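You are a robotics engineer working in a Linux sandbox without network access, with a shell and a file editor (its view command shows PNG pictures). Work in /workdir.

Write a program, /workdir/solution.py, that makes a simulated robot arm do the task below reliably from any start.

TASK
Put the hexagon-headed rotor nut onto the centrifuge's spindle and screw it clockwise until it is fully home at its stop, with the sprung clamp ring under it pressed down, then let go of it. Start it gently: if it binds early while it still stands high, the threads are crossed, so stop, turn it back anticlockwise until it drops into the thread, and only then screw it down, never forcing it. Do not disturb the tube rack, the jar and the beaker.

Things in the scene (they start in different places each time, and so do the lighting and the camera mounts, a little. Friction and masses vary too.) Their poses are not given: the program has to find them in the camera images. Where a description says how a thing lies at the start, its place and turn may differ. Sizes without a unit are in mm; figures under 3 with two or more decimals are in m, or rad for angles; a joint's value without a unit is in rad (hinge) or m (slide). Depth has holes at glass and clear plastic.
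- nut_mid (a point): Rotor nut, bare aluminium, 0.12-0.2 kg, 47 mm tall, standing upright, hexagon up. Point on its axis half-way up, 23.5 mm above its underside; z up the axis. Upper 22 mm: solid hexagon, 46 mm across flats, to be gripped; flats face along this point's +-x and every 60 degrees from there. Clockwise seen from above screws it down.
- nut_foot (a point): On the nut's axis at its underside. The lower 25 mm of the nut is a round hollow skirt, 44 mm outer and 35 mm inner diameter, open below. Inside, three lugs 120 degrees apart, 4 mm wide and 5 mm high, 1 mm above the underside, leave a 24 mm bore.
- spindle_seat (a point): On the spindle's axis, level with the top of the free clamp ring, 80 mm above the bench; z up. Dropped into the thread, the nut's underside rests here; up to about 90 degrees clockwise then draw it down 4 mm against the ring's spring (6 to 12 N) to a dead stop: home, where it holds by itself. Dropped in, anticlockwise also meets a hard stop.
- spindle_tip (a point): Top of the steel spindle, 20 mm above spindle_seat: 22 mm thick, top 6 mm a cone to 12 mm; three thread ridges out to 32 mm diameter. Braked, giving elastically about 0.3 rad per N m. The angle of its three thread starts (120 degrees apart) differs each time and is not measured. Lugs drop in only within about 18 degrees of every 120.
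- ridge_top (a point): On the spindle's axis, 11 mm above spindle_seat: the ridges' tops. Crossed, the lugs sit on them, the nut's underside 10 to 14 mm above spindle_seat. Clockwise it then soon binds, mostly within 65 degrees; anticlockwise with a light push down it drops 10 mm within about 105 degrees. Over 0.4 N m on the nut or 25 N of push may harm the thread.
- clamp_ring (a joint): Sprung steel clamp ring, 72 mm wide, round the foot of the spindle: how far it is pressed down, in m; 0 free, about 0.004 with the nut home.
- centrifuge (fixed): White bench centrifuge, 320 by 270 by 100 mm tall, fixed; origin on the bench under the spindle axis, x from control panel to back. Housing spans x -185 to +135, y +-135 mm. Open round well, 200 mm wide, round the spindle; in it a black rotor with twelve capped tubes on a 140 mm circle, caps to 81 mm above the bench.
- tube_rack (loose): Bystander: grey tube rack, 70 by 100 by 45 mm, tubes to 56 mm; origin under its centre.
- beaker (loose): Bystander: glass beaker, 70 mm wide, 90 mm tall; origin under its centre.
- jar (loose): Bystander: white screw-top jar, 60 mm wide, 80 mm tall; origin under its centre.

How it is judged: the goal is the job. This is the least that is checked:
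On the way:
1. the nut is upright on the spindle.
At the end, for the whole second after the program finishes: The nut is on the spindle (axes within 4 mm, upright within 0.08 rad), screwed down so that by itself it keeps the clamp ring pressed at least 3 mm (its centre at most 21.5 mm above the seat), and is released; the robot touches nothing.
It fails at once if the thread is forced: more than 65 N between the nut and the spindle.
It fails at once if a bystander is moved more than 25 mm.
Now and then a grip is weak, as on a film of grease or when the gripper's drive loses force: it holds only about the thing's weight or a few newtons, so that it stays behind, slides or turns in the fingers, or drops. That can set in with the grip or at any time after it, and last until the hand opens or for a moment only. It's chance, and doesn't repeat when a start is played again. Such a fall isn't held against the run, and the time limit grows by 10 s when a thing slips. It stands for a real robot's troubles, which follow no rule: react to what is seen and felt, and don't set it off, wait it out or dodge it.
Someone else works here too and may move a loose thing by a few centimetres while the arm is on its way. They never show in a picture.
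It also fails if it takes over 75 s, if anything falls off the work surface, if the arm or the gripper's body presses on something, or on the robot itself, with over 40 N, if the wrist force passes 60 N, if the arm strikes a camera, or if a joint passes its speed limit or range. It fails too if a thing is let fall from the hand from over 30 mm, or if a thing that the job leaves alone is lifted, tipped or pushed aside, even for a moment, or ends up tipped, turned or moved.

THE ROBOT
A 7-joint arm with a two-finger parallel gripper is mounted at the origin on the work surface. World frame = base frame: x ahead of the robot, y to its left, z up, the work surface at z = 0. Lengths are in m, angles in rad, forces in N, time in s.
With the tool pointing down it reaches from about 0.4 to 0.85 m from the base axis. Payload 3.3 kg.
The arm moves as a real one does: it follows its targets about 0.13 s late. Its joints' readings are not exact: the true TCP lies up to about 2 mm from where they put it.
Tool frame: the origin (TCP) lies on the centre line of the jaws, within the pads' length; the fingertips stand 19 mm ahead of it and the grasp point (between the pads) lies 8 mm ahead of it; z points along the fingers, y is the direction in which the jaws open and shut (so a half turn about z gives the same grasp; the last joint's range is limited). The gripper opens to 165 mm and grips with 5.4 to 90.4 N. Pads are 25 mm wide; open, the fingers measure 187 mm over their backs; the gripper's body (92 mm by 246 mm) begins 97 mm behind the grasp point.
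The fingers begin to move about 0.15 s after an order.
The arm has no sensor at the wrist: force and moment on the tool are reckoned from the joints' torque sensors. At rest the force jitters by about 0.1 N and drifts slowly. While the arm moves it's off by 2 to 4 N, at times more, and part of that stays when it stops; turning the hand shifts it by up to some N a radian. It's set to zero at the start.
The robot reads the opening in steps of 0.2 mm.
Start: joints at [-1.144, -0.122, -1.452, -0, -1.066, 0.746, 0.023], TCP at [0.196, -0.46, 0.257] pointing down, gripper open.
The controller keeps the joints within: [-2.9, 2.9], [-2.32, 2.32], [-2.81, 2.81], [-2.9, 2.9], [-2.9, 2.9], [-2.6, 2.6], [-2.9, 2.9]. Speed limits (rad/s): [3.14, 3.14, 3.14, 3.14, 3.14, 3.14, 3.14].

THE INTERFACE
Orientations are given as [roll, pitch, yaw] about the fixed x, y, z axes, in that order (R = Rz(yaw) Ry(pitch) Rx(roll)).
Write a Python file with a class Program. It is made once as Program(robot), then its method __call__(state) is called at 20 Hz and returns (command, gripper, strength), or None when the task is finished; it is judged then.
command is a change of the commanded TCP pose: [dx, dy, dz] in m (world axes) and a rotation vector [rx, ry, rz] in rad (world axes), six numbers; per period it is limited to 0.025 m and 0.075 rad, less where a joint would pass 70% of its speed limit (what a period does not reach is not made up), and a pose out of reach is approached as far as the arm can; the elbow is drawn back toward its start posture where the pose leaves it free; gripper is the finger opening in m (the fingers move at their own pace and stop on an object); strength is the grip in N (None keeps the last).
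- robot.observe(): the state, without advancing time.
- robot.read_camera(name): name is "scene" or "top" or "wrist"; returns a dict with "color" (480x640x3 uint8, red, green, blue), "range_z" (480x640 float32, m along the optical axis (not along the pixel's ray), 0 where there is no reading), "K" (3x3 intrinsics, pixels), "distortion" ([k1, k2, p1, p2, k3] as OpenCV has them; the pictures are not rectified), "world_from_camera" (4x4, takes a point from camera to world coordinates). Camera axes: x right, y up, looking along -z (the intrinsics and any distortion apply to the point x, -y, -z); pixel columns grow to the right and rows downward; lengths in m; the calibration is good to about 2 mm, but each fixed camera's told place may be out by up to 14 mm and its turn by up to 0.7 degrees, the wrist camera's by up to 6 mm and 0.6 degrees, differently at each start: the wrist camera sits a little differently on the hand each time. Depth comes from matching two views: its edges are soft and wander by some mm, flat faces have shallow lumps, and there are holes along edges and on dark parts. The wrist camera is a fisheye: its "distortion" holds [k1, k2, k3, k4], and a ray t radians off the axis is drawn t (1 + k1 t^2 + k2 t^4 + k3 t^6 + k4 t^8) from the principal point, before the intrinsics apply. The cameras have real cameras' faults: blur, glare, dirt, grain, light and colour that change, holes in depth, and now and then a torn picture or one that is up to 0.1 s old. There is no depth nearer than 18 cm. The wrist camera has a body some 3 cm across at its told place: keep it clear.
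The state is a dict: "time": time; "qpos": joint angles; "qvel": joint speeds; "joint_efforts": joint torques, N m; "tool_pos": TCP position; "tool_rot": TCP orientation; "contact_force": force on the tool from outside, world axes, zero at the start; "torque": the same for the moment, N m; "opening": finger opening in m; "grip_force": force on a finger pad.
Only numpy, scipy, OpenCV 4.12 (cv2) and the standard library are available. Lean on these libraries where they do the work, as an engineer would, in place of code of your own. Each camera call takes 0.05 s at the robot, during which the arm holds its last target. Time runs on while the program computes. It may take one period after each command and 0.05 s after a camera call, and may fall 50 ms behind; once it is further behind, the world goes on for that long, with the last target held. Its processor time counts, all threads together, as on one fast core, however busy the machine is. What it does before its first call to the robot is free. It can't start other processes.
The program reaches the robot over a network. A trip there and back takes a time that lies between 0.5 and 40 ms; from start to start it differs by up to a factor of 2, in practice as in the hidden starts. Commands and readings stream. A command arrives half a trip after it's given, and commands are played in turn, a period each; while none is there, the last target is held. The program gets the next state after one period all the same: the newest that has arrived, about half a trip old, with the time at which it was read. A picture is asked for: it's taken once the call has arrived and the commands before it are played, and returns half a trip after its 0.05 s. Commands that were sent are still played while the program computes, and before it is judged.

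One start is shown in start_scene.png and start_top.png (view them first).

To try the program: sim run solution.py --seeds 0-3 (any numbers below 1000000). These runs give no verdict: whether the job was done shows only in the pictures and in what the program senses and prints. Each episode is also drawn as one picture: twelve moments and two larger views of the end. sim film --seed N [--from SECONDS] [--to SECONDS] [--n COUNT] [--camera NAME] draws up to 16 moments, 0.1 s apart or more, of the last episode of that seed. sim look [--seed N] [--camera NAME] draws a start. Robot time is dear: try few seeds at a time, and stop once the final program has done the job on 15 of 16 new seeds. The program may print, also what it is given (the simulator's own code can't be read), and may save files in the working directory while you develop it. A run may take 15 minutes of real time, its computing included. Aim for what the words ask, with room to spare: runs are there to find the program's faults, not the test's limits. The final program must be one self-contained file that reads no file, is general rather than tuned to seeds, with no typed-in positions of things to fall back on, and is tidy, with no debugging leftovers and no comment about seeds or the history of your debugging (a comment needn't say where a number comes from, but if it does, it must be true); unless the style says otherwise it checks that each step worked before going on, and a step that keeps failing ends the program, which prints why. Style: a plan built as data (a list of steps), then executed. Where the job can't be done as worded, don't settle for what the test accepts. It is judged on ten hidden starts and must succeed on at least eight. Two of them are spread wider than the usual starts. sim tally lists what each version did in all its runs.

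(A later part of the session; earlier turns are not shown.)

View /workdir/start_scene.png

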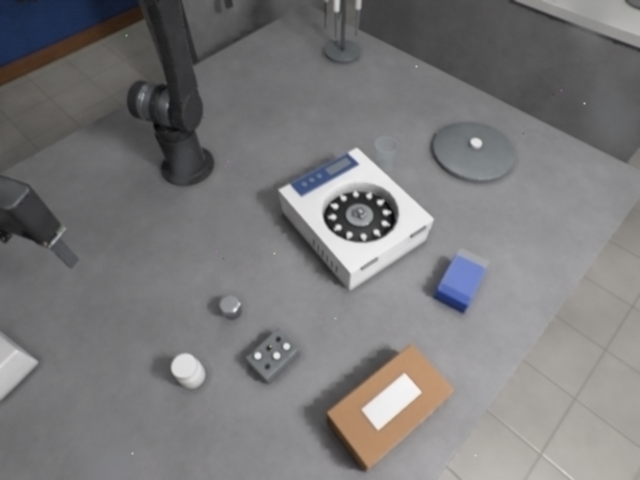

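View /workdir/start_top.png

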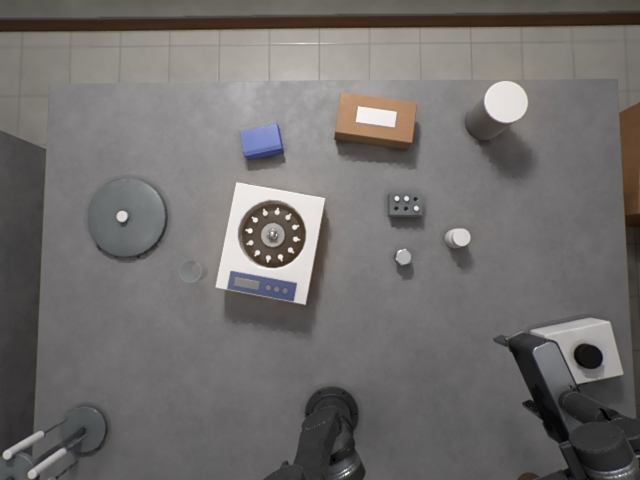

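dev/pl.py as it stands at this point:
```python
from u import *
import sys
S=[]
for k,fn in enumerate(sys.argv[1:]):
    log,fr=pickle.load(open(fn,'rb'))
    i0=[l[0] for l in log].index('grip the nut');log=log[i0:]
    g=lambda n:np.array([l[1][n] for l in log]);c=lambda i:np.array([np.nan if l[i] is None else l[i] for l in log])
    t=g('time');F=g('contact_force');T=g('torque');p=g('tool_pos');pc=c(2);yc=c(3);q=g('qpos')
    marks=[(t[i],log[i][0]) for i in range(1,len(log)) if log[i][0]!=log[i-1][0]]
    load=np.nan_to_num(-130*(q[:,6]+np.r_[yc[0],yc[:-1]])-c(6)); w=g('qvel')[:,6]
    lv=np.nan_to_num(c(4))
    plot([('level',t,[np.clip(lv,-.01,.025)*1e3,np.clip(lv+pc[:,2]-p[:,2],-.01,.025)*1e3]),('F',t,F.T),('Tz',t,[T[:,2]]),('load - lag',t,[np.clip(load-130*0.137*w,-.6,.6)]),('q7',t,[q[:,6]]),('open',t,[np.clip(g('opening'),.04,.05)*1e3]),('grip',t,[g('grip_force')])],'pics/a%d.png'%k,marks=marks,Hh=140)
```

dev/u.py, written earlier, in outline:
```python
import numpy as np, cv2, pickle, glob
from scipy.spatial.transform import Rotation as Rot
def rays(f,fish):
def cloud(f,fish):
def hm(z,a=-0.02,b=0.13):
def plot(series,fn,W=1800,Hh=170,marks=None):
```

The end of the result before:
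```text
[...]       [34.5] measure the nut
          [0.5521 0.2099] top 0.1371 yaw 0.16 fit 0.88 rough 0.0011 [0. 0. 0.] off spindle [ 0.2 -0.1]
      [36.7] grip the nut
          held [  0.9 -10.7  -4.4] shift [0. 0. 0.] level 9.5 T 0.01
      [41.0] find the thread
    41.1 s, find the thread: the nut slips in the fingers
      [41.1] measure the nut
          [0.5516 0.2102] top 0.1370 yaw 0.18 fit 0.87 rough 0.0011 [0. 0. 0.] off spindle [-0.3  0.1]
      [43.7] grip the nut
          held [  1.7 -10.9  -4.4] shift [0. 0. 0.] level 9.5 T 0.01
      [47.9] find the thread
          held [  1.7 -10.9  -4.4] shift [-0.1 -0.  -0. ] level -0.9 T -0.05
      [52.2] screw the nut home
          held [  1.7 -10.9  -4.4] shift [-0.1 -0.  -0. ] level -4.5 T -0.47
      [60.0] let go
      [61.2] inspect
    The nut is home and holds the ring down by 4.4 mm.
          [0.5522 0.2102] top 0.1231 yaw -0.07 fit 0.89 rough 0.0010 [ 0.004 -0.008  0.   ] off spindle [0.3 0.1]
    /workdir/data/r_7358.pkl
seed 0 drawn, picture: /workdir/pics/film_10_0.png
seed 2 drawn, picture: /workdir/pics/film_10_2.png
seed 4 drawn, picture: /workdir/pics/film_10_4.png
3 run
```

```bash
cd /workdir; python3 dev/pl.py data/r_7358.pkl data/r_7356.pkl
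```

View /workdir/pics/a0.png

View /workdir/pics/a1.png

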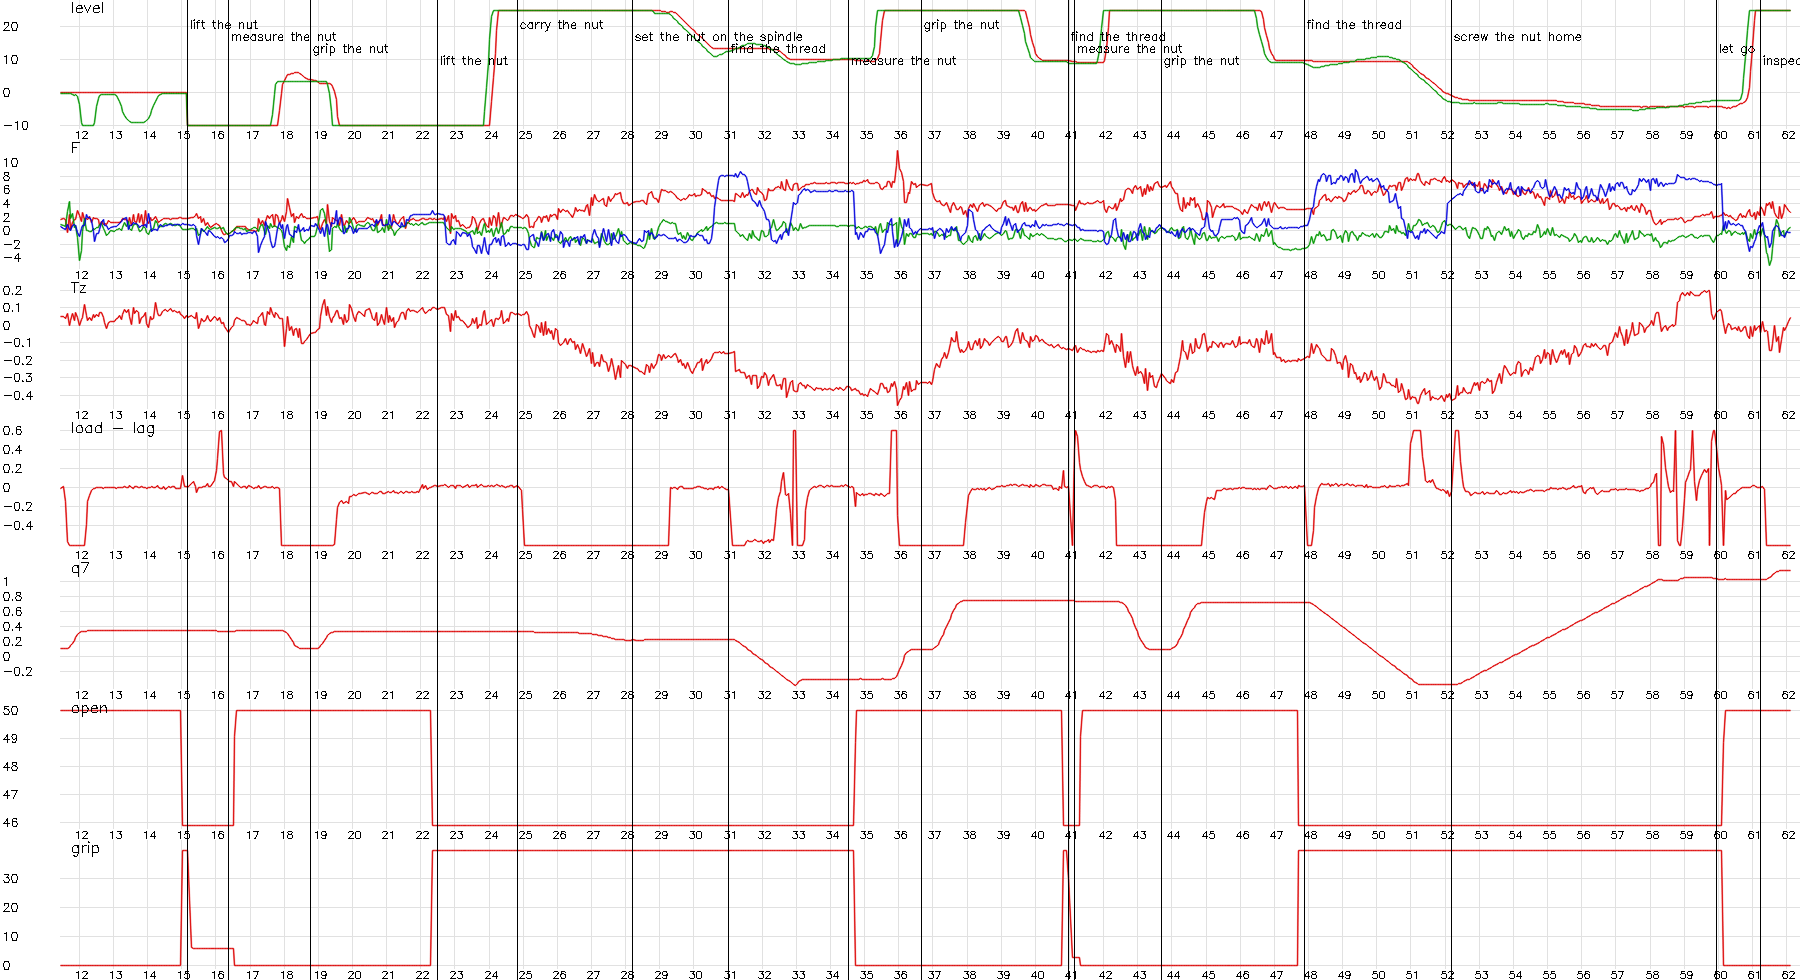

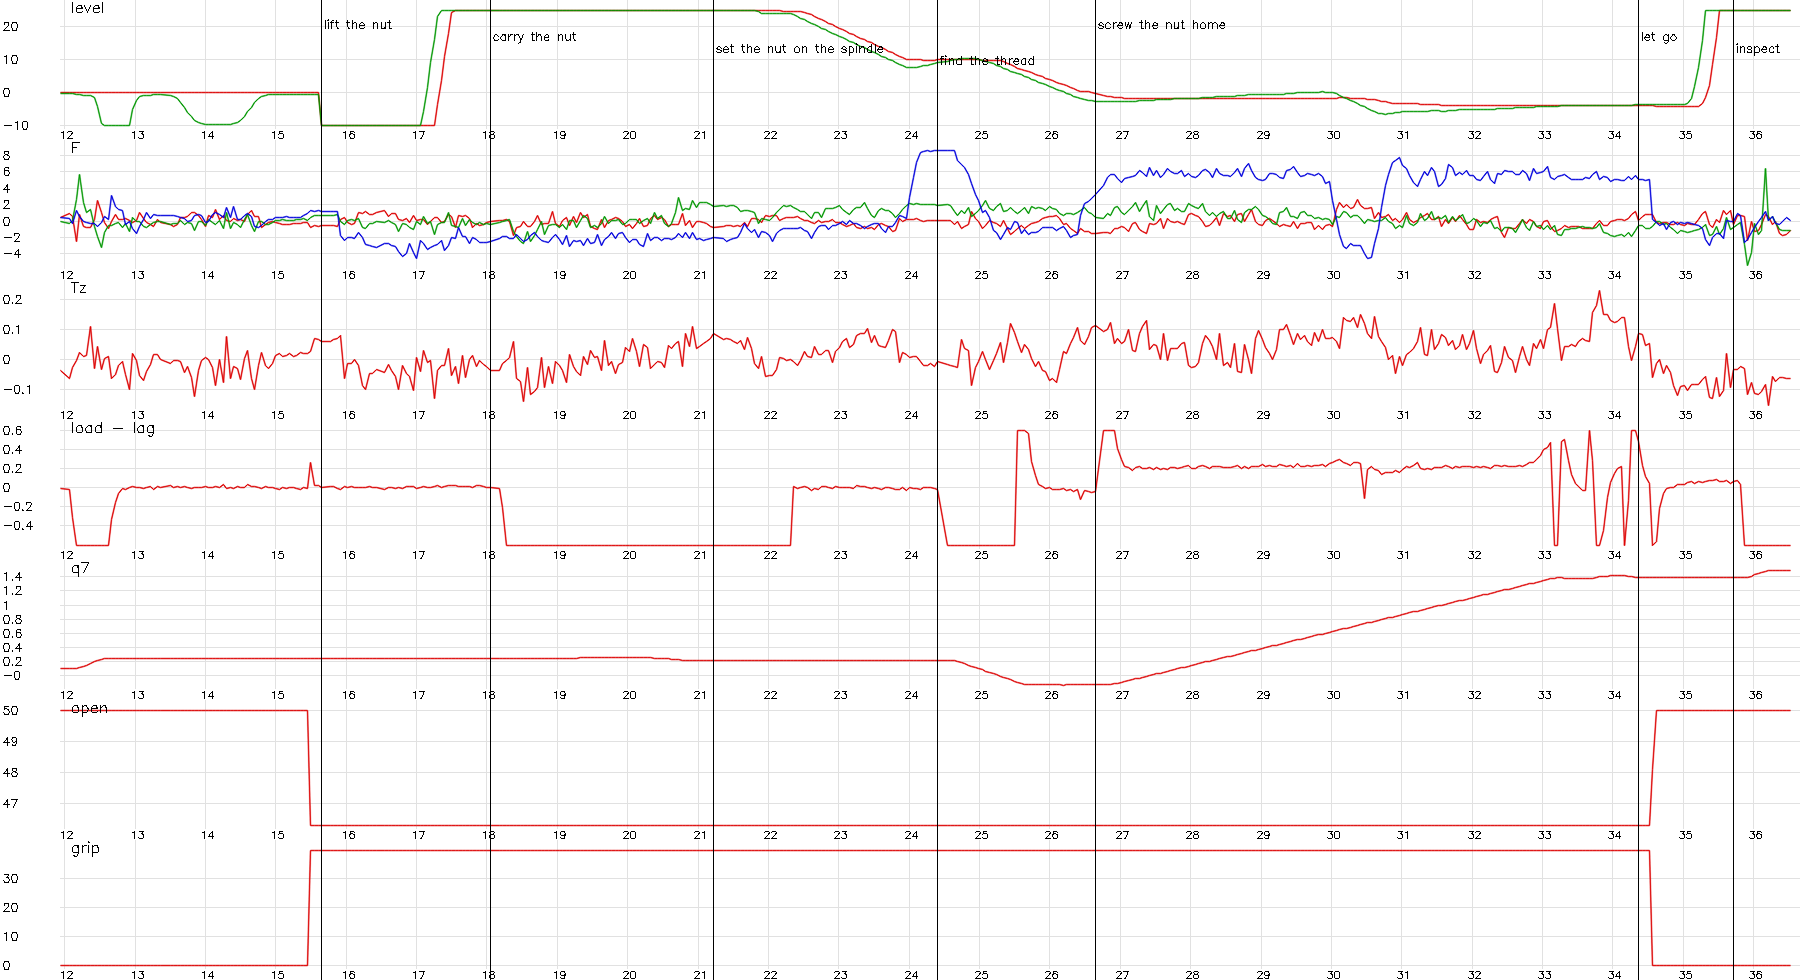

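```bash
cd /workdir; cat > dev/dump.py <<'E'
from u import *
import sys
log,fr=pickle.load(open(sys.argv[1],'rb'));a,b=map(float,sys.argv[2:4])
for p,l in zip(log,log[1:]):
    st=l[1]
    if a<st['time']<b: print('%.4f dt %.4f load %.3f qv7 %.4f yaw %.4f lev %.1f cmd %.1f'%(st['time'],st['time']-p[1]['time'],-130*(st['qpos'][6]+p[3])-(l[6] or 0),st['qvel'][6],l[3],l[4]*1e3,(l[4]+l[2][2]-st['tool_pos'][2])*1e3),st['contact_force'].round(1),st['torque'].round(2),st['qpos'][[0,3]].round(4),st['opening'],round(st['grip_force'],1))
E
python3 dev/dump.py data/r_7358.pkl 30.9 33.5; echo; python3 dev/dump.py data/r_7356.pkl 32.6 34.6;  python3 dev/dump.py data/r_7356.pkl 30.2 30.7
```

```text
30.9083 dt 0.0500 load -0.011 qv7 -0.0000 yaw 3.3052 lev 13.3 cmd 12.0 [4.5 1.1 8. ] [ 0.14 -0.59 -0.16] [ 0.3826 -0.0002] 0.045901 40.0
30.9583 dt 0.0500 load -0.004 qv7 0.0008 yaw 3.3052 lev 13.3 cmd 12.2 [4.4 1.  8.1] [ 0.14 -0.58 -0.16] [ 0.3826 -0.0001] 0.045901 40.0
31.0083 dt 0.0500 load -0.011 qv7 0.0004 yaw 3.3227 lev 13.3 cmd 12.5 [4.4 1.  8. ] [ 0.13 -0.59 -0.16] [ 0.3826 -0.0002] 0.045901 40.0
31.1250 dt 0.1167 load -2.285 qv7 -0.0001 yaw 3.3402 lev 13.3 cmd 12.7 [4.4 1.  8. ] [ 0.14 -0.58 -0.15] [ 0.3825 -0.0002] 0.045901 40.0
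31.1750 dt 0.0500 load -4.508 qv7 -0.0112 yaw 3.3577 lev 13.3 cmd 12.9 [4.3 1.  8. ] [ 0.13 -0.56 -0.15] [ 0.3826 -0.0002] 0.045901 40.0
31.2250 dt 0.0500 load -5.737 qv7 -0.2338 yaw 3.3752 lev 13.3 cmd 13.1 [ 5.5 -0.   8.4] [-0.   -0.81 -0.26] [ 0.3825 -0.0002] 0.045901 40.0
31.2750 dt 0.0500 load -6.274 qv7 -0.2913 yaw 3.3927 lev 13.3 cmd 13.4 [ 5.3 -0.3  7.8] [-0.04 -0.79 -0.26] [ 0.3826 -0.0002] 0.045901 40.0
31.3250 dt 0.0500 load -6.538 qv7 -0.3210 yaw 3.4102 lev 13.2 cmd 13.6 [ 5.  -0.6  8.4] [-0.06 -0.81 -0.25] [ 0.3826 -0.0002] 0.045901 40.0
31.3750 dt 0.0500 load -6.678 qv7 -0.3363 yaw 3.4277 lev 13.3 cmd 13.9 [ 4.9 -0.9  8.6] [-0.1  -0.81 -0.27] [ 0.3826 -0.0001] 0.045901 40.0
31.4250 dt 0.0500 load -6.737 qv7 -0.3425 yaw 3.4452 lev 13.3 cmd 14.1 [ 5.6 -0.5  8.3] [-0.07 -0.86 -0.27] [ 0.3825 -0.0002] 0.045901 40.0
31.4750 dt 0.0500 load -6.760 qv7 -0.3452 yaw 3.4627 lev 13.3 cmd 14.3 [ 4.9 -1.   8.2] [-0.15 -0.77 -0.27] [ 0.3825 -0.0002] 0.045901 40.0
31.5250 dt 0.0500 load -6.778 qv7 -0.3487 yaw 3.4802 lev 13.3 cmd 14.5 [ 5.3 -1.3  7.7] [-0.2  -0.84 -0.3 ] [ 0.3826 -0.0002] 0.045901 40.0
31.5750 dt 0.0500 load -6.778 qv7 -0.3497 yaw 3.4977 lev 13.3 cmd 14.7 [ 5.2 -1.5  7.2] [-0.18 -0.83 -0.29] [ 0.3826 -0.0002] 0.045901 40.0
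31.6250 dt 0.0500 load -6.784 qv7 -0.3494 yaw 3.5152 lev 13.3 cmd 14.8 [ 5.8 -0.4  5.8] [-0.05 -0.9  -0.29] [ 0.3826 -0.0002] 0.045901 40.0
31.6750 dt 0.0500 load -6.782 qv7 -0.3494 yaw 3.5327 lev 13.3 cmd 14.8 [ 6.1 -1.1  4.9] [-0.19 -0.96 -0.33] [ 0.3826 -0.0002] 0.045901 40.0
31.7250 dt 0.0500 load -6.781 qv7 -0.3492 yaw 3.5502 lev 13.3 cmd 14.8 [6.  0.1 4.4] [-0.01 -0.94 -0.29] [ 0.3826 -0.0002] 0.045901 40.0
31.7750 dt 0.0500 load -6.784 qv7 -0.3504 yaw 3.5677 lev 13.2 cmd 14.7 [ 5.5 -0.8  4.2] [-0.14 -0.87 -0.29] [ 0.3825 -0.0002] 0.045901 40.0
31.8250 dt 0.0500 load -6.784 qv7 -0.3498 yaw 3.5852 lev 13.3 cmd 14.6 [ 5.3 -1.   3.9] [-0.17 -0.83 -0.29] [ 0.3826 -0.0001] 0.045901 40.0
31.8750 dt 0.0500 load -6.782 qv7 -0.3494 yaw 3.6027 lev 13.2 cmd 14.6 [ 6.4 -1.2  3.6] [-0.2  -1.01 -0.36] [ 0.3826 -0.0002] 0.045901 40.0
31.9250 dt 0.0500 load -6.777 qv7 -0.3490 yaw 3.6202 lev 13.2 cmd 14.5 [ 5.8 -1.5  4.5] [-0.17 -0.95 -0.35] [ 0.3826 -0.0001] 0.045901 40.0
31.9750 dt 0.0500 load -6.778 qv7 -0.3496 yaw 3.6377 lev 13.2 cmd 14.4 [5.6 0.1 3.5] [ 0.03 -0.9  -0.29] [ 0.3826 -0.0001] 0.045901 40.0
32.0250 dt 0.0500 load -6.786 qv7 -0.3482 yaw 3.6552 lev 13.2 cmd 14.3 [ 5.2 -0.1  3.1] [-0.02 -0.77 -0.3 ] [ 0.3826 -0.0001] 0.045901 40.0
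32.0750 dt 0.0500 load -6.786 qv7 -0.3497 yaw 3.6727 lev 13.1 cmd 14.2 [ 4.4 -0.9  2.9] [-0.15 -0.64 -0.27] [ 0.3825 -0.0001] 0.045901 40.0
32.1250 dt 0.0500 load -6.786 qv7 -0.3495 yaw 3.6902 lev 13.2 cmd 13.9 [ 4.6 -0.9  1.6] [-0.18 -0.67 -0.28] [ 0.3826 -0.0001] 0.045901 40.0
32.1750 dt 0.0500 load -6.785 qv7 -0.3502 yaw 3.7077 lev 13.1 cmd 13.7 [ 6.2 -0.5  1.6] [-0.07 -0.94 -0.34] [ 0.3826 -0.0002] 0.045901 40.0
32.2250 dt 0.0500 load -6.784 qv7 -0.3489 yaw 3.7252 lev 13.1 cmd 13.5 [5.9 0.2 1.2] [ 0.07 -0.91 -0.32] [ 0.3825 -0.0002] 0.045901 40.0
32.2750 dt 0.0500 load -6.782 qv7 -0.3502 yaw 3.7427 lev 13.1 cmd 13.0 [ 5.9  0.5 -1.3] [ 0.01 -0.87 -0.3 ] [ 0.3826 -0.0001] 0.045901 40.0
32.3250 dt 0.0500 load -6.782 qv7 -0.3496 yaw 3.7602 lev 13.1 cmd 12.6 [ 5.8  1.6 -1.6] [ 0.21 -0.86 -0.28] [ 0.3826 -0.0001] 0.045901 40.0
32.3750 dt 0.0500 load -6.738 qv7 -0.3587 yaw 3.7777 lev 13.0 cmd 12.1 [ 6.3  0.4 -1.5] [ 0.06 -0.95 -0.32] [ 0.3826 -0.0001] 0.045901 40.0
32.4250 dt 0.0500 load -6.671 qv7 -0.3618 yaw 3.7952 lev 12.9 cmd 11.7 [ 6.4 -0.  -1.8] [-0.04 -0.96 -0.34] [ 0.3825 -0.0001] 0.045901 40.0
32.4750 dt 0.0500 load -6.589 qv7 -0.3638 yaw 3.8127 lev 12.8 cmd 11.2 [ 6.5  0.1 -1.2] [ 0.01 -0.97 -0.34] [ 0.3826 -0.0001] 0.045901 40.0
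32.5250 dt 0.0500 load -6.495 qv7 -0.3625 yaw 3.8302 lev 12.5 cmd 10.9 [ 6.2  0.7 -0.6] [ 0.13 -0.96 -0.34] [ 0.3826 -0.0001] 0.045901 40.0
32.5750 dt 0.0500 load -6.416 qv7 -0.3636 yaw 3.8477 lev 12.0 cmd 10.4 [ 7.3  0.6 -1.3] [ 0.08 -1.09 -0.37] [ 0.3826 -0.0002] 0.045901 40.0
32.6250 dt 0.0500 load -6.315 qv7 -0.3631 yaw 3.8652 lev 11.6 cmd 10.1 [ 6.   1.3 -0.2] [ 0.27 -0.92 -0.3 ] [ 0.3826 -0.0002] 0.045901 40.0
32.6750 dt 0.0500 load -6.320 qv7 -0.3511 yaw 3.8827 lev 11.1 cmd 9.7 [ 5.9  1.  -0.2] [ 0.2 -0.9 -0.3] [ 0.3826 -0.0001] 0.045901 40.0
32.7250 dt 0.0500 load -6.305 qv7 -0.3494 yaw 3.9002 lev 10.7 cmd 9.4 [ 7.5 -0.3  0.3] [ 0.05 -1.15 -0.41] [ 0.3826 -0.0001] 0.045901 40.0
32.7750 dt 0.0500 load -6.300 qv7 -0.3499 yaw 3.9177 lev 10.3 cmd 9.0 [ 6.6  0.  -0.6] [ 0.05 -1.   -0.37] [ 0.3825 -0.0001] 0.045901 40.0
32.8250 dt 0.0500 load -6.311 qv7 -0.3393 yaw 3.9352 lev 9.9 cmd 8.8 [6.  1.2 1.3] [ 0.19 -0.95 -0.33] [ 0.3826 -0.0002] 0.045901 40.0
32.8750 dt 0.0500 load -6.550 qv7 -0.2925 yaw 3.8897 lev 9.9 cmd 8.6 [5.9 0.7 3.1] [ 0.13 -0.94 -0.32] [ 0.3826 -0.0001] 0.045901 40.0
32.9250 dt 0.0500 load 1.382 qv7 -0.3177 yaw 3.8297 lev 9.9 cmd 8.6 [6.7 0.1 4.1] [ 0.05 -1.05 -0.37] [ 0.3825 -0.0002] 0.045901 40.0
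32.9750 dt 0.0500 load 10.390 qv7 0.1280 yaw 3.8297 lev 9.9 cmd 8.5 [7.  0.4 3.9] [ 0.04 -1.07 -0.38] [ 0.3825 -0.0001] 0.045901 40.0
33.0250 dt 0.0500 load 7.948 qv7 0.5682 yaw 3.8297 lev 9.9 cmd 8.5 [6.9 0.1 4.2] [-0.02 -1.05 -0.38] [ 0.3825 -0.0002] 0.045901 40.0
33.0750 dt 0.0500 load 4.537 qv7 0.4368 yaw 3.8297 lev 9.9 cmd 8.5 [5.9 0.1 5.1] [ 0.03 -0.91 -0.34] [ 0.3825 -0.0002] 0.045901 40.0
33.1250 dt 0.0500 load 2.347 qv7 0.2488 yaw 3.8297 lev 9.8 cmd 8.5 [6.3 1.  5.5] [ 0.19 -0.98 -0.33] [ 0.3825 -0.0001] 0.045901 40.0
33.1750 dt 0.0500 load 1.151 qv7 0.1282 yaw 3.8297 lev 9.8 cmd 8.6 [6.4 0.4 5.9] [ 0.06 -0.99 -0.34] [ 0.3825 -0.0002] 0.045901 40.0
33.2250 dt 0.0500 load 0.561 qv7 0.0617 yaw 3.8297 lev 9.8 cmd 8.7 [6.5 0.4 6.3] [ 0.1  -0.99 -0.34] [ 0.3825 -0.0002] 0.045901 40.0
33.2750 dt 0.0500 load 0.270 qv7 0.0289 yaw 3.8297 lev 9.8 cmd 8.8 [6.7 0.4 5.8] [ 0.07 -1.03 -0.36] [ 0.3825 -0.0002] 0.045901 40.0
33.3250 dt 0.0500 load 0.138 qv7 0.0136 yaw 3.8297 lev 9.8 cmd 8.8 [6.7 0.7 6. ] [ 0.11 -1.03 -0.34] [ 0.3826 -0.0002] 0.045901 40.0
33.3750 dt 0.0500 load 0.071 qv7 0.0058 yaw 3.8297 lev 9.8 cmd 8.9 [6.7 0.8 5.8] [ 0.13 -1.04 -0.35] [ 0.3826 -0.0002] 0.045901 40.0
33.4250 dt 0.0500 load 0.043 qv7 0.0034 yaw 3.8297 lev 9.9 cmd 9.0 [6.9 0.8 5.6] [ 0.11 -1.05 -0.35] [ 0.3826 -0.0002] 0.045901 40.0
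33.4750 dt 0.0500 load 0.023 qv7 0.0015 yaw 3.8297 lev 9.8 cmd 9.0 [7.  0.8 5.7] [ 0.13 -1.06 -0.36] [ 0.3826 -0.0002] 0.045901 40.0

32.6167 dt 0.0500 load 4.488 qv7 0.2395 yaw 1.9724 lev -4.0 cmd -4.8 [-0.9 -1.4  5.7] [ 0.14 -0.06 -0.04] [0.1269 0.0002] 0.046294999999999996 39.7
32.6667 dt 0.0500 load 4.490 qv7 0.2393 yaw 1.9604 lev -4.0 cmd -4.8 [-0.3 -0.5  5.7] [ 0.1  -0.04  0.01] [0.1269 0.0003] 0.046294999999999996 39.7
32.7167 dt 0.0500 load 4.486 qv7 0.2394 yaw 1.9484 lev -4.0 cmd -4.7 [0.1 0.2 6.1] [ 0.08 -0.05  0.04] [0.1269 0.0003] 0.046294999999999996 39.7
32.7667 dt 0.0500 load 4.492 qv7 0.2386 yaw 1.9364 lev -4.0 cmd -4.7 [-0.3 -0.7  5.8] [ 0.08 -0.05  0.  ] [0.1269 0.0003] 0.046294999999999996 39.7
32.8167 dt 0.0500 load 4.505 qv7 0.2380 yaw 1.9244 lev -4.0 cmd -4.7 [ 0.2 -1.1  5. ] [ 0.02  0.02 -0.02] [0.1268 0.0003] 0.046294999999999996 39.7
32.8667 dt 0.0500 load 4.505 qv7 0.2382 yaw 1.9124 lev -4.0 cmd -4.6 [-0.  -0.1  6.4] [ 0.1  -0.08  0.05] [0.1266 0.0003] 0.046294999999999996 39.7
32.9167 dt 0.0500 load 4.521 qv7 0.2376 yaw 1.9004 lev -4.0 cmd -4.5 [-0.7 -0.7  5.8] [ 0.08 -0.04  0.04] [0.1264 0.0002] 0.046294999999999996 39.7
32.9667 dt 0.0500 load 4.532 qv7 0.2358 yaw 1.8884 lev -4.1 cmd -4.5 [-0.9 -0.6  5.9] [ 0.06 -0.08  0.07] [0.1264 0.0003] 0.046294999999999996 39.7
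33.0167 dt 0.0500 load 4.573 qv7 0.2347 yaw 1.8764 lev -4.0 cmd -4.4 [ 0. -1.  6.] [ 0.08 -0.05  0.04] [0.1263 0.0003] 0.046294999999999996 39.7
33.0667 dt 0.0500 load 4.608 qv7 0.2355 yaw 1.8644 lev -4.1 cmd -4.3 [ 0.  -0.6  6.6] [ 0.07 -0.1   0.1 ] [0.1263 0.0003] 0.046294999999999996 39.7
33.1167 dt 0.0500 load 4.631 qv7 0.2338 yaw 1.8956 lev -4.0 cmd -4.3 [-0.7 -1.1  5.3] [ 0.06 -0.02  0.11] [0.1263 0.0003] 0.046294999999999996 39.8
33.1667 dt 0.0500 load -0.958 qv7 0.2343 yaw 1.8956 lev -4.0 cmd -4.3 [-1.3 -0.5  5. ] [ 0.02 -0.03  0.19] [0.1263 0.0003] 0.046294999999999996 39.8
33.2167 dt 0.0500 load -1.713 qv7 0.0005 yaw 1.8956 lev -4.0 cmd -4.2 [-1.1 -1.6  5.5] [ 0.08 -0.06  0.1 ] [0.1263 0.0003] 0.046294999999999996 39.8
33.2667 dt 0.0500 load -1.280 qv7 -0.0989 yaw 1.8956 lev -4.0 cmd -4.2 [-1.  -1.7  5.6] [ 0.11 -0.06 -0.  ] [0.1262 0.0003] 0.046294999999999996 39.7
33.3167 dt 0.0500 load -0.719 qv7 -0.0683 yaw 1.8956 lev -4.0 cmd -4.1 [-0.6 -1.   5.7] [ 0.08 -0.07  0.04] [0.1263 0.0003] 0.046294999999999996 39.7
33.3667 dt 0.0500 load -0.384 qv7 -0.0375 yaw 1.8956 lev -4.0 cmd -4.1 [-0.8 -1.   5.3] [ 0.07 -0.06  0.04] [0.1263 0.0002] 0.046294999999999996 39.7
33.4167 dt 0.0500 load -0.204 qv7 -0.0191 yaw 1.8956 lev -4.0 cmd -4.1 [-0.7 -1.   5.1] [ 0.05 -0.03  0.05] [0.1263 0.0002] 0.046294999999999996 39.7
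33.4667 dt 0.0500 load -0.120 qv7 -0.0090 yaw 1.8956 lev -4.0 cmd -4.1 [-0.7 -0.9  5.1] [ 0.07 -0.03  0.04] [0.1263 0.0003] 0.046294999999999996 39.7
33.5167 dt 0.0500 load -0.076 qv7 -0.0047 yaw 1.8956 lev -4.0 cmd -4.1 [-0.7 -0.8  5.1] [ 0.06 -0.02  0.06] [0.1263 0.0003] 0.046294999999999996 39.7
33.5667 dt 0.0500 load -0.056 qv7 -0.0016 yaw 1.8956 lev -4.0 cmd -4.1 [-0.9 -0.7  5.1] [ 0.06 -0.03  0.07] [0.1263 0.0003] 0.046294999999999996 39.7
33.6167 dt 0.0500 load -0.052 qv7 -0.0010 yaw 1.8556 lev -4.0 cmd -4.1 [-0.9 -0.7  5.3] [ 0.05 -0.03  0.06] [0.1262 0.0003] 0.046294999999999996 39.7
33.6667 dt 0.0500 load 5.154 qv7 -0.0003 yaw 1.8556 lev -4.0 cmd -4.1 [-0.9 -0.8  5.2] [ 0.05 -0.04  0.06] [0.1263 0.0003] 0.046294999999999996 39.7
33.7167 dt 0.0500 load 4.584 qv7 0.2414 yaw 1.8556 lev -4.0 cmd -4.0 [-0.9 -0.9  5.7] [ 0.05 -0.06  0.16] [0.1263 0.0003] 0.046294999999999996 39.8
33.7667 dt 0.0500 load 2.840 qv7 0.2413 yaw 1.8556 lev -4.0 cmd -4.0 [-0.3 -0.8  6.1] [ 0.04 -0.07  0.18] [0.1263 0.0003] 0.046294999999999996 39.8
33.8167 dt 0.0500 load 1.594 qv7 0.1440 yaw 1.8556 lev -4.0 cmd -4.0 [ 0.1 -0.3  5. ] [0.01 0.01 0.23] [0.1263 0.0003] 0.046294999999999996 39.8
33.8667 dt 0.0500 load 0.901 qv7 0.0756 yaw 1.8556 lev -4.0 cmd -3.9 [-0.6 -1.3  5.5] [ 0.06 -0.04  0.15] [0.1263 0.0002] 0.046294999999999996 39.8
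33.9167 dt 0.0500 load 0.554 qv7 0.0370 yaw 1.8556 lev -4.0 cmd -3.9 [-0.5 -1.6  5.4] [ 0.06 -0.02  0.15] [0.1263 0.0002] 0.046294999999999996 39.8
33.9667 dt 0.0500 load 0.375 qv7 0.0182 yaw 1.8556 lev -4.0 cmd -3.9 [-0.1 -1.8  4.8] [0.05 0.04 0.13] [0.1262 0.0003] 0.046294999999999996 39.8
34.0167 dt 0.0500 load 0.300 qv7 0.0084 yaw 1.8556 lev -4.0 cmd -3.9 [ 0.  -1.9  5.1] [0.06 0.02 0.12] [0.1263 0.0002] 0.046294999999999996 39.8
34.0667 dt 0.0500 load 0.260 qv7 0.0037 yaw 1.8556 lev -4.0 cmd -3.9 [ 0.2 -1.7  5.1] [0.05 0.04 0.13] [0.1263 0.0003] 0.046294999999999996 39.8
34.1167 dt 0.0500 load 0.238 qv7 0.0011 yaw 1.8856 lev -4.0 cmd -3.9 [ 0.2 -1.7  5. ] [0.05 0.03 0.14] [0.1263 0.0003] 0.046294999999999996 39.8
34.1667 dt 0.0500 load -3.669 qv7 0.0013 yaw 1.8856 lev -4.0 cmd -3.9 [ 0.1 -1.8  4.9] [0.04 0.05 0.14] [0.1263 0.0003] 0.046294999999999996 39.8
34.2167 dt 0.0500 load -3.282 qv7 -0.1764 yaw 1.8856 lev -4.0 cmd -3.9 [ 0.3 -1.4  5.4] [ 0.08 -0.    0.04] [0.1263 0.0003] 0.046294999999999996 39.8
34.2667 dt 0.0500 load -1.985 qv7 -0.1807 yaw 1.8856 lev -4.0 cmd -3.9 [ 0.8 -1.8  5.1] [ 0.09  0.02 -0.  ] [0.1263 0.0003] 0.046294999999999996 39.7
34.3167 dt 0.0500 load -1.041 qv7 -0.1081 yaw 1.8856 lev -4.1 cmd -3.9 [ 1.2 -1.1  5.5] [0.07 0.02 0.04] [0.1263 0.0003] 0.046294999999999996 39.7
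34.3667 dt 0.0500 load -0.526 qv7 -0.0564 yaw 1.8856 lev -4.0 cmd -3.9 [ 0.1 -0.5  5.1] [0.04 0.01 0.09] [0.1262 0.0003] 0.046294999999999996 39.7
34.4167 dt 0.0500 load -0.265 qv7 -0.0277 yaw 1.8856 lev -4.0 cmd -3.9 [ 0.6 -0.5  5. ] [0.04 0.02 0.08] [0.1263 0.0003] 0.046294999999999996 39.7
34.4667 dt 0.0500 load -0.138 qv7 -0.0144 yaw 1.8856 lev -4.0 cmd -3.9 [ 0.8 -0.9  5. ] [0.05 0.04 0.05] [0.1263 0.0003] 0.046294999999999996 39.7
34.5167 dt 0.0500 load -0.073 qv7 -0.0064 yaw 1.8856 lev -4.0 cmd -3.9 [ 0.7 -0.9  5. ] [0.05 0.04 0.05] [0.1263 0.0003] 0.046294999999999996 39.7
34.5667 dt 0.0500 load -0.115 qv7 0.0309 yaw 1.8856 lev -4.1 cmd -3.9 [ 0.8 -0.7  0.2] [ 0.03  0.06 -0.06] [0.1262 0.0003] 0.048068 0.0
30.2167 dt 0.0500 load 4.526 qv7 0.2399 yaw 2.5484 lev -1.8 cmd -2.0 [ 2.   1.  -3.4] [ 0.07 -0.48  0.13] [ 0.1277 -0.0009] 0.046294999999999996 39.8
30.2667 dt 0.0500 load 4.517 qv7 0.2406 yaw 2.5364 lev -1.8 cmd -2.5 [ 1.5  0.4 -2.8] [ 0.15 -0.54  0.13] [ 0.1276 -0.0007] 0.046294999999999996 39.8
30.3167 dt 0.0500 load 4.519 qv7 0.2390 yaw 2.5244 lev -1.9 cmd -3.0 [ 1.7  0.6 -3. ] [ 0.13 -0.54  0.14] [ 0.1275 -0.0006] 0.046294999999999996 39.8
30.3667 dt 0.0500 load 4.518 qv7 0.2392 yaw 2.5124 lev -1.9 cmd -3.5 [ 2.6  0.7 -2.9] [ 0.14 -0.54  0.11] [ 0.1273 -0.0005] 0.046294999999999996 39.8
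30.4167 dt 0.0500 load 4.525 qv7 0.2401 yaw 2.5004 lev -2.0 cmd -4.0 [ 1.9  0.3 -2.9] [ 0.14 -0.6   0.15] [ 0.1273 -0.0003] 0.046294999999999996 39.8
30.4667 dt 0.0500 load 4.498 qv7 0.2588 yaw 2.4884 lev -2.0 cmd -4.5 [ 1.5 -0.3 -4. ] [ 0.2  -0.53  0.12] [ 0.1271 -0.0003] 0.046294999999999996 39.7
30.5167 dt 0.0500 load 4.466 qv7 0.2400 yaw 2.4764 lev -2.2 cmd -5.0 [ 1.6  0.2 -4.5] [ 0.02 -0.39  0.09] [ 0.1272 -0.0001] 0.046294999999999996 39.7
30.5667 dt 0.0500 load 4.468 qv7 0.2383 yaw 2.4644 lev -2.3 cmd -5.5 [ 1.7  0.1 -4.4] [ 0.12 -0.37  0.07] [ 0.1272 -0.0001] 0.046294999999999996 39.7
30.6167 dt 0.0500 load 4.470 qv7 0.2403 yaw 2.4524 lev -2.4 cmd -6.0 [ 0.3  0.  -2.7] [ 0.12 -0.39  0.14] [ 0.1271 -0.0001] 0.046294999999999996 39.7
30.6667 dt 0.0500 load 4.467 qv7 0.2408 yaw 2.4404 lev -2.5 cmd -6.4 [ 1.1  0.1 -0.9] [ 0.08 -0.23  0.08] [ 0.127  -0.0001] 0.046294999999999996 39.7
```

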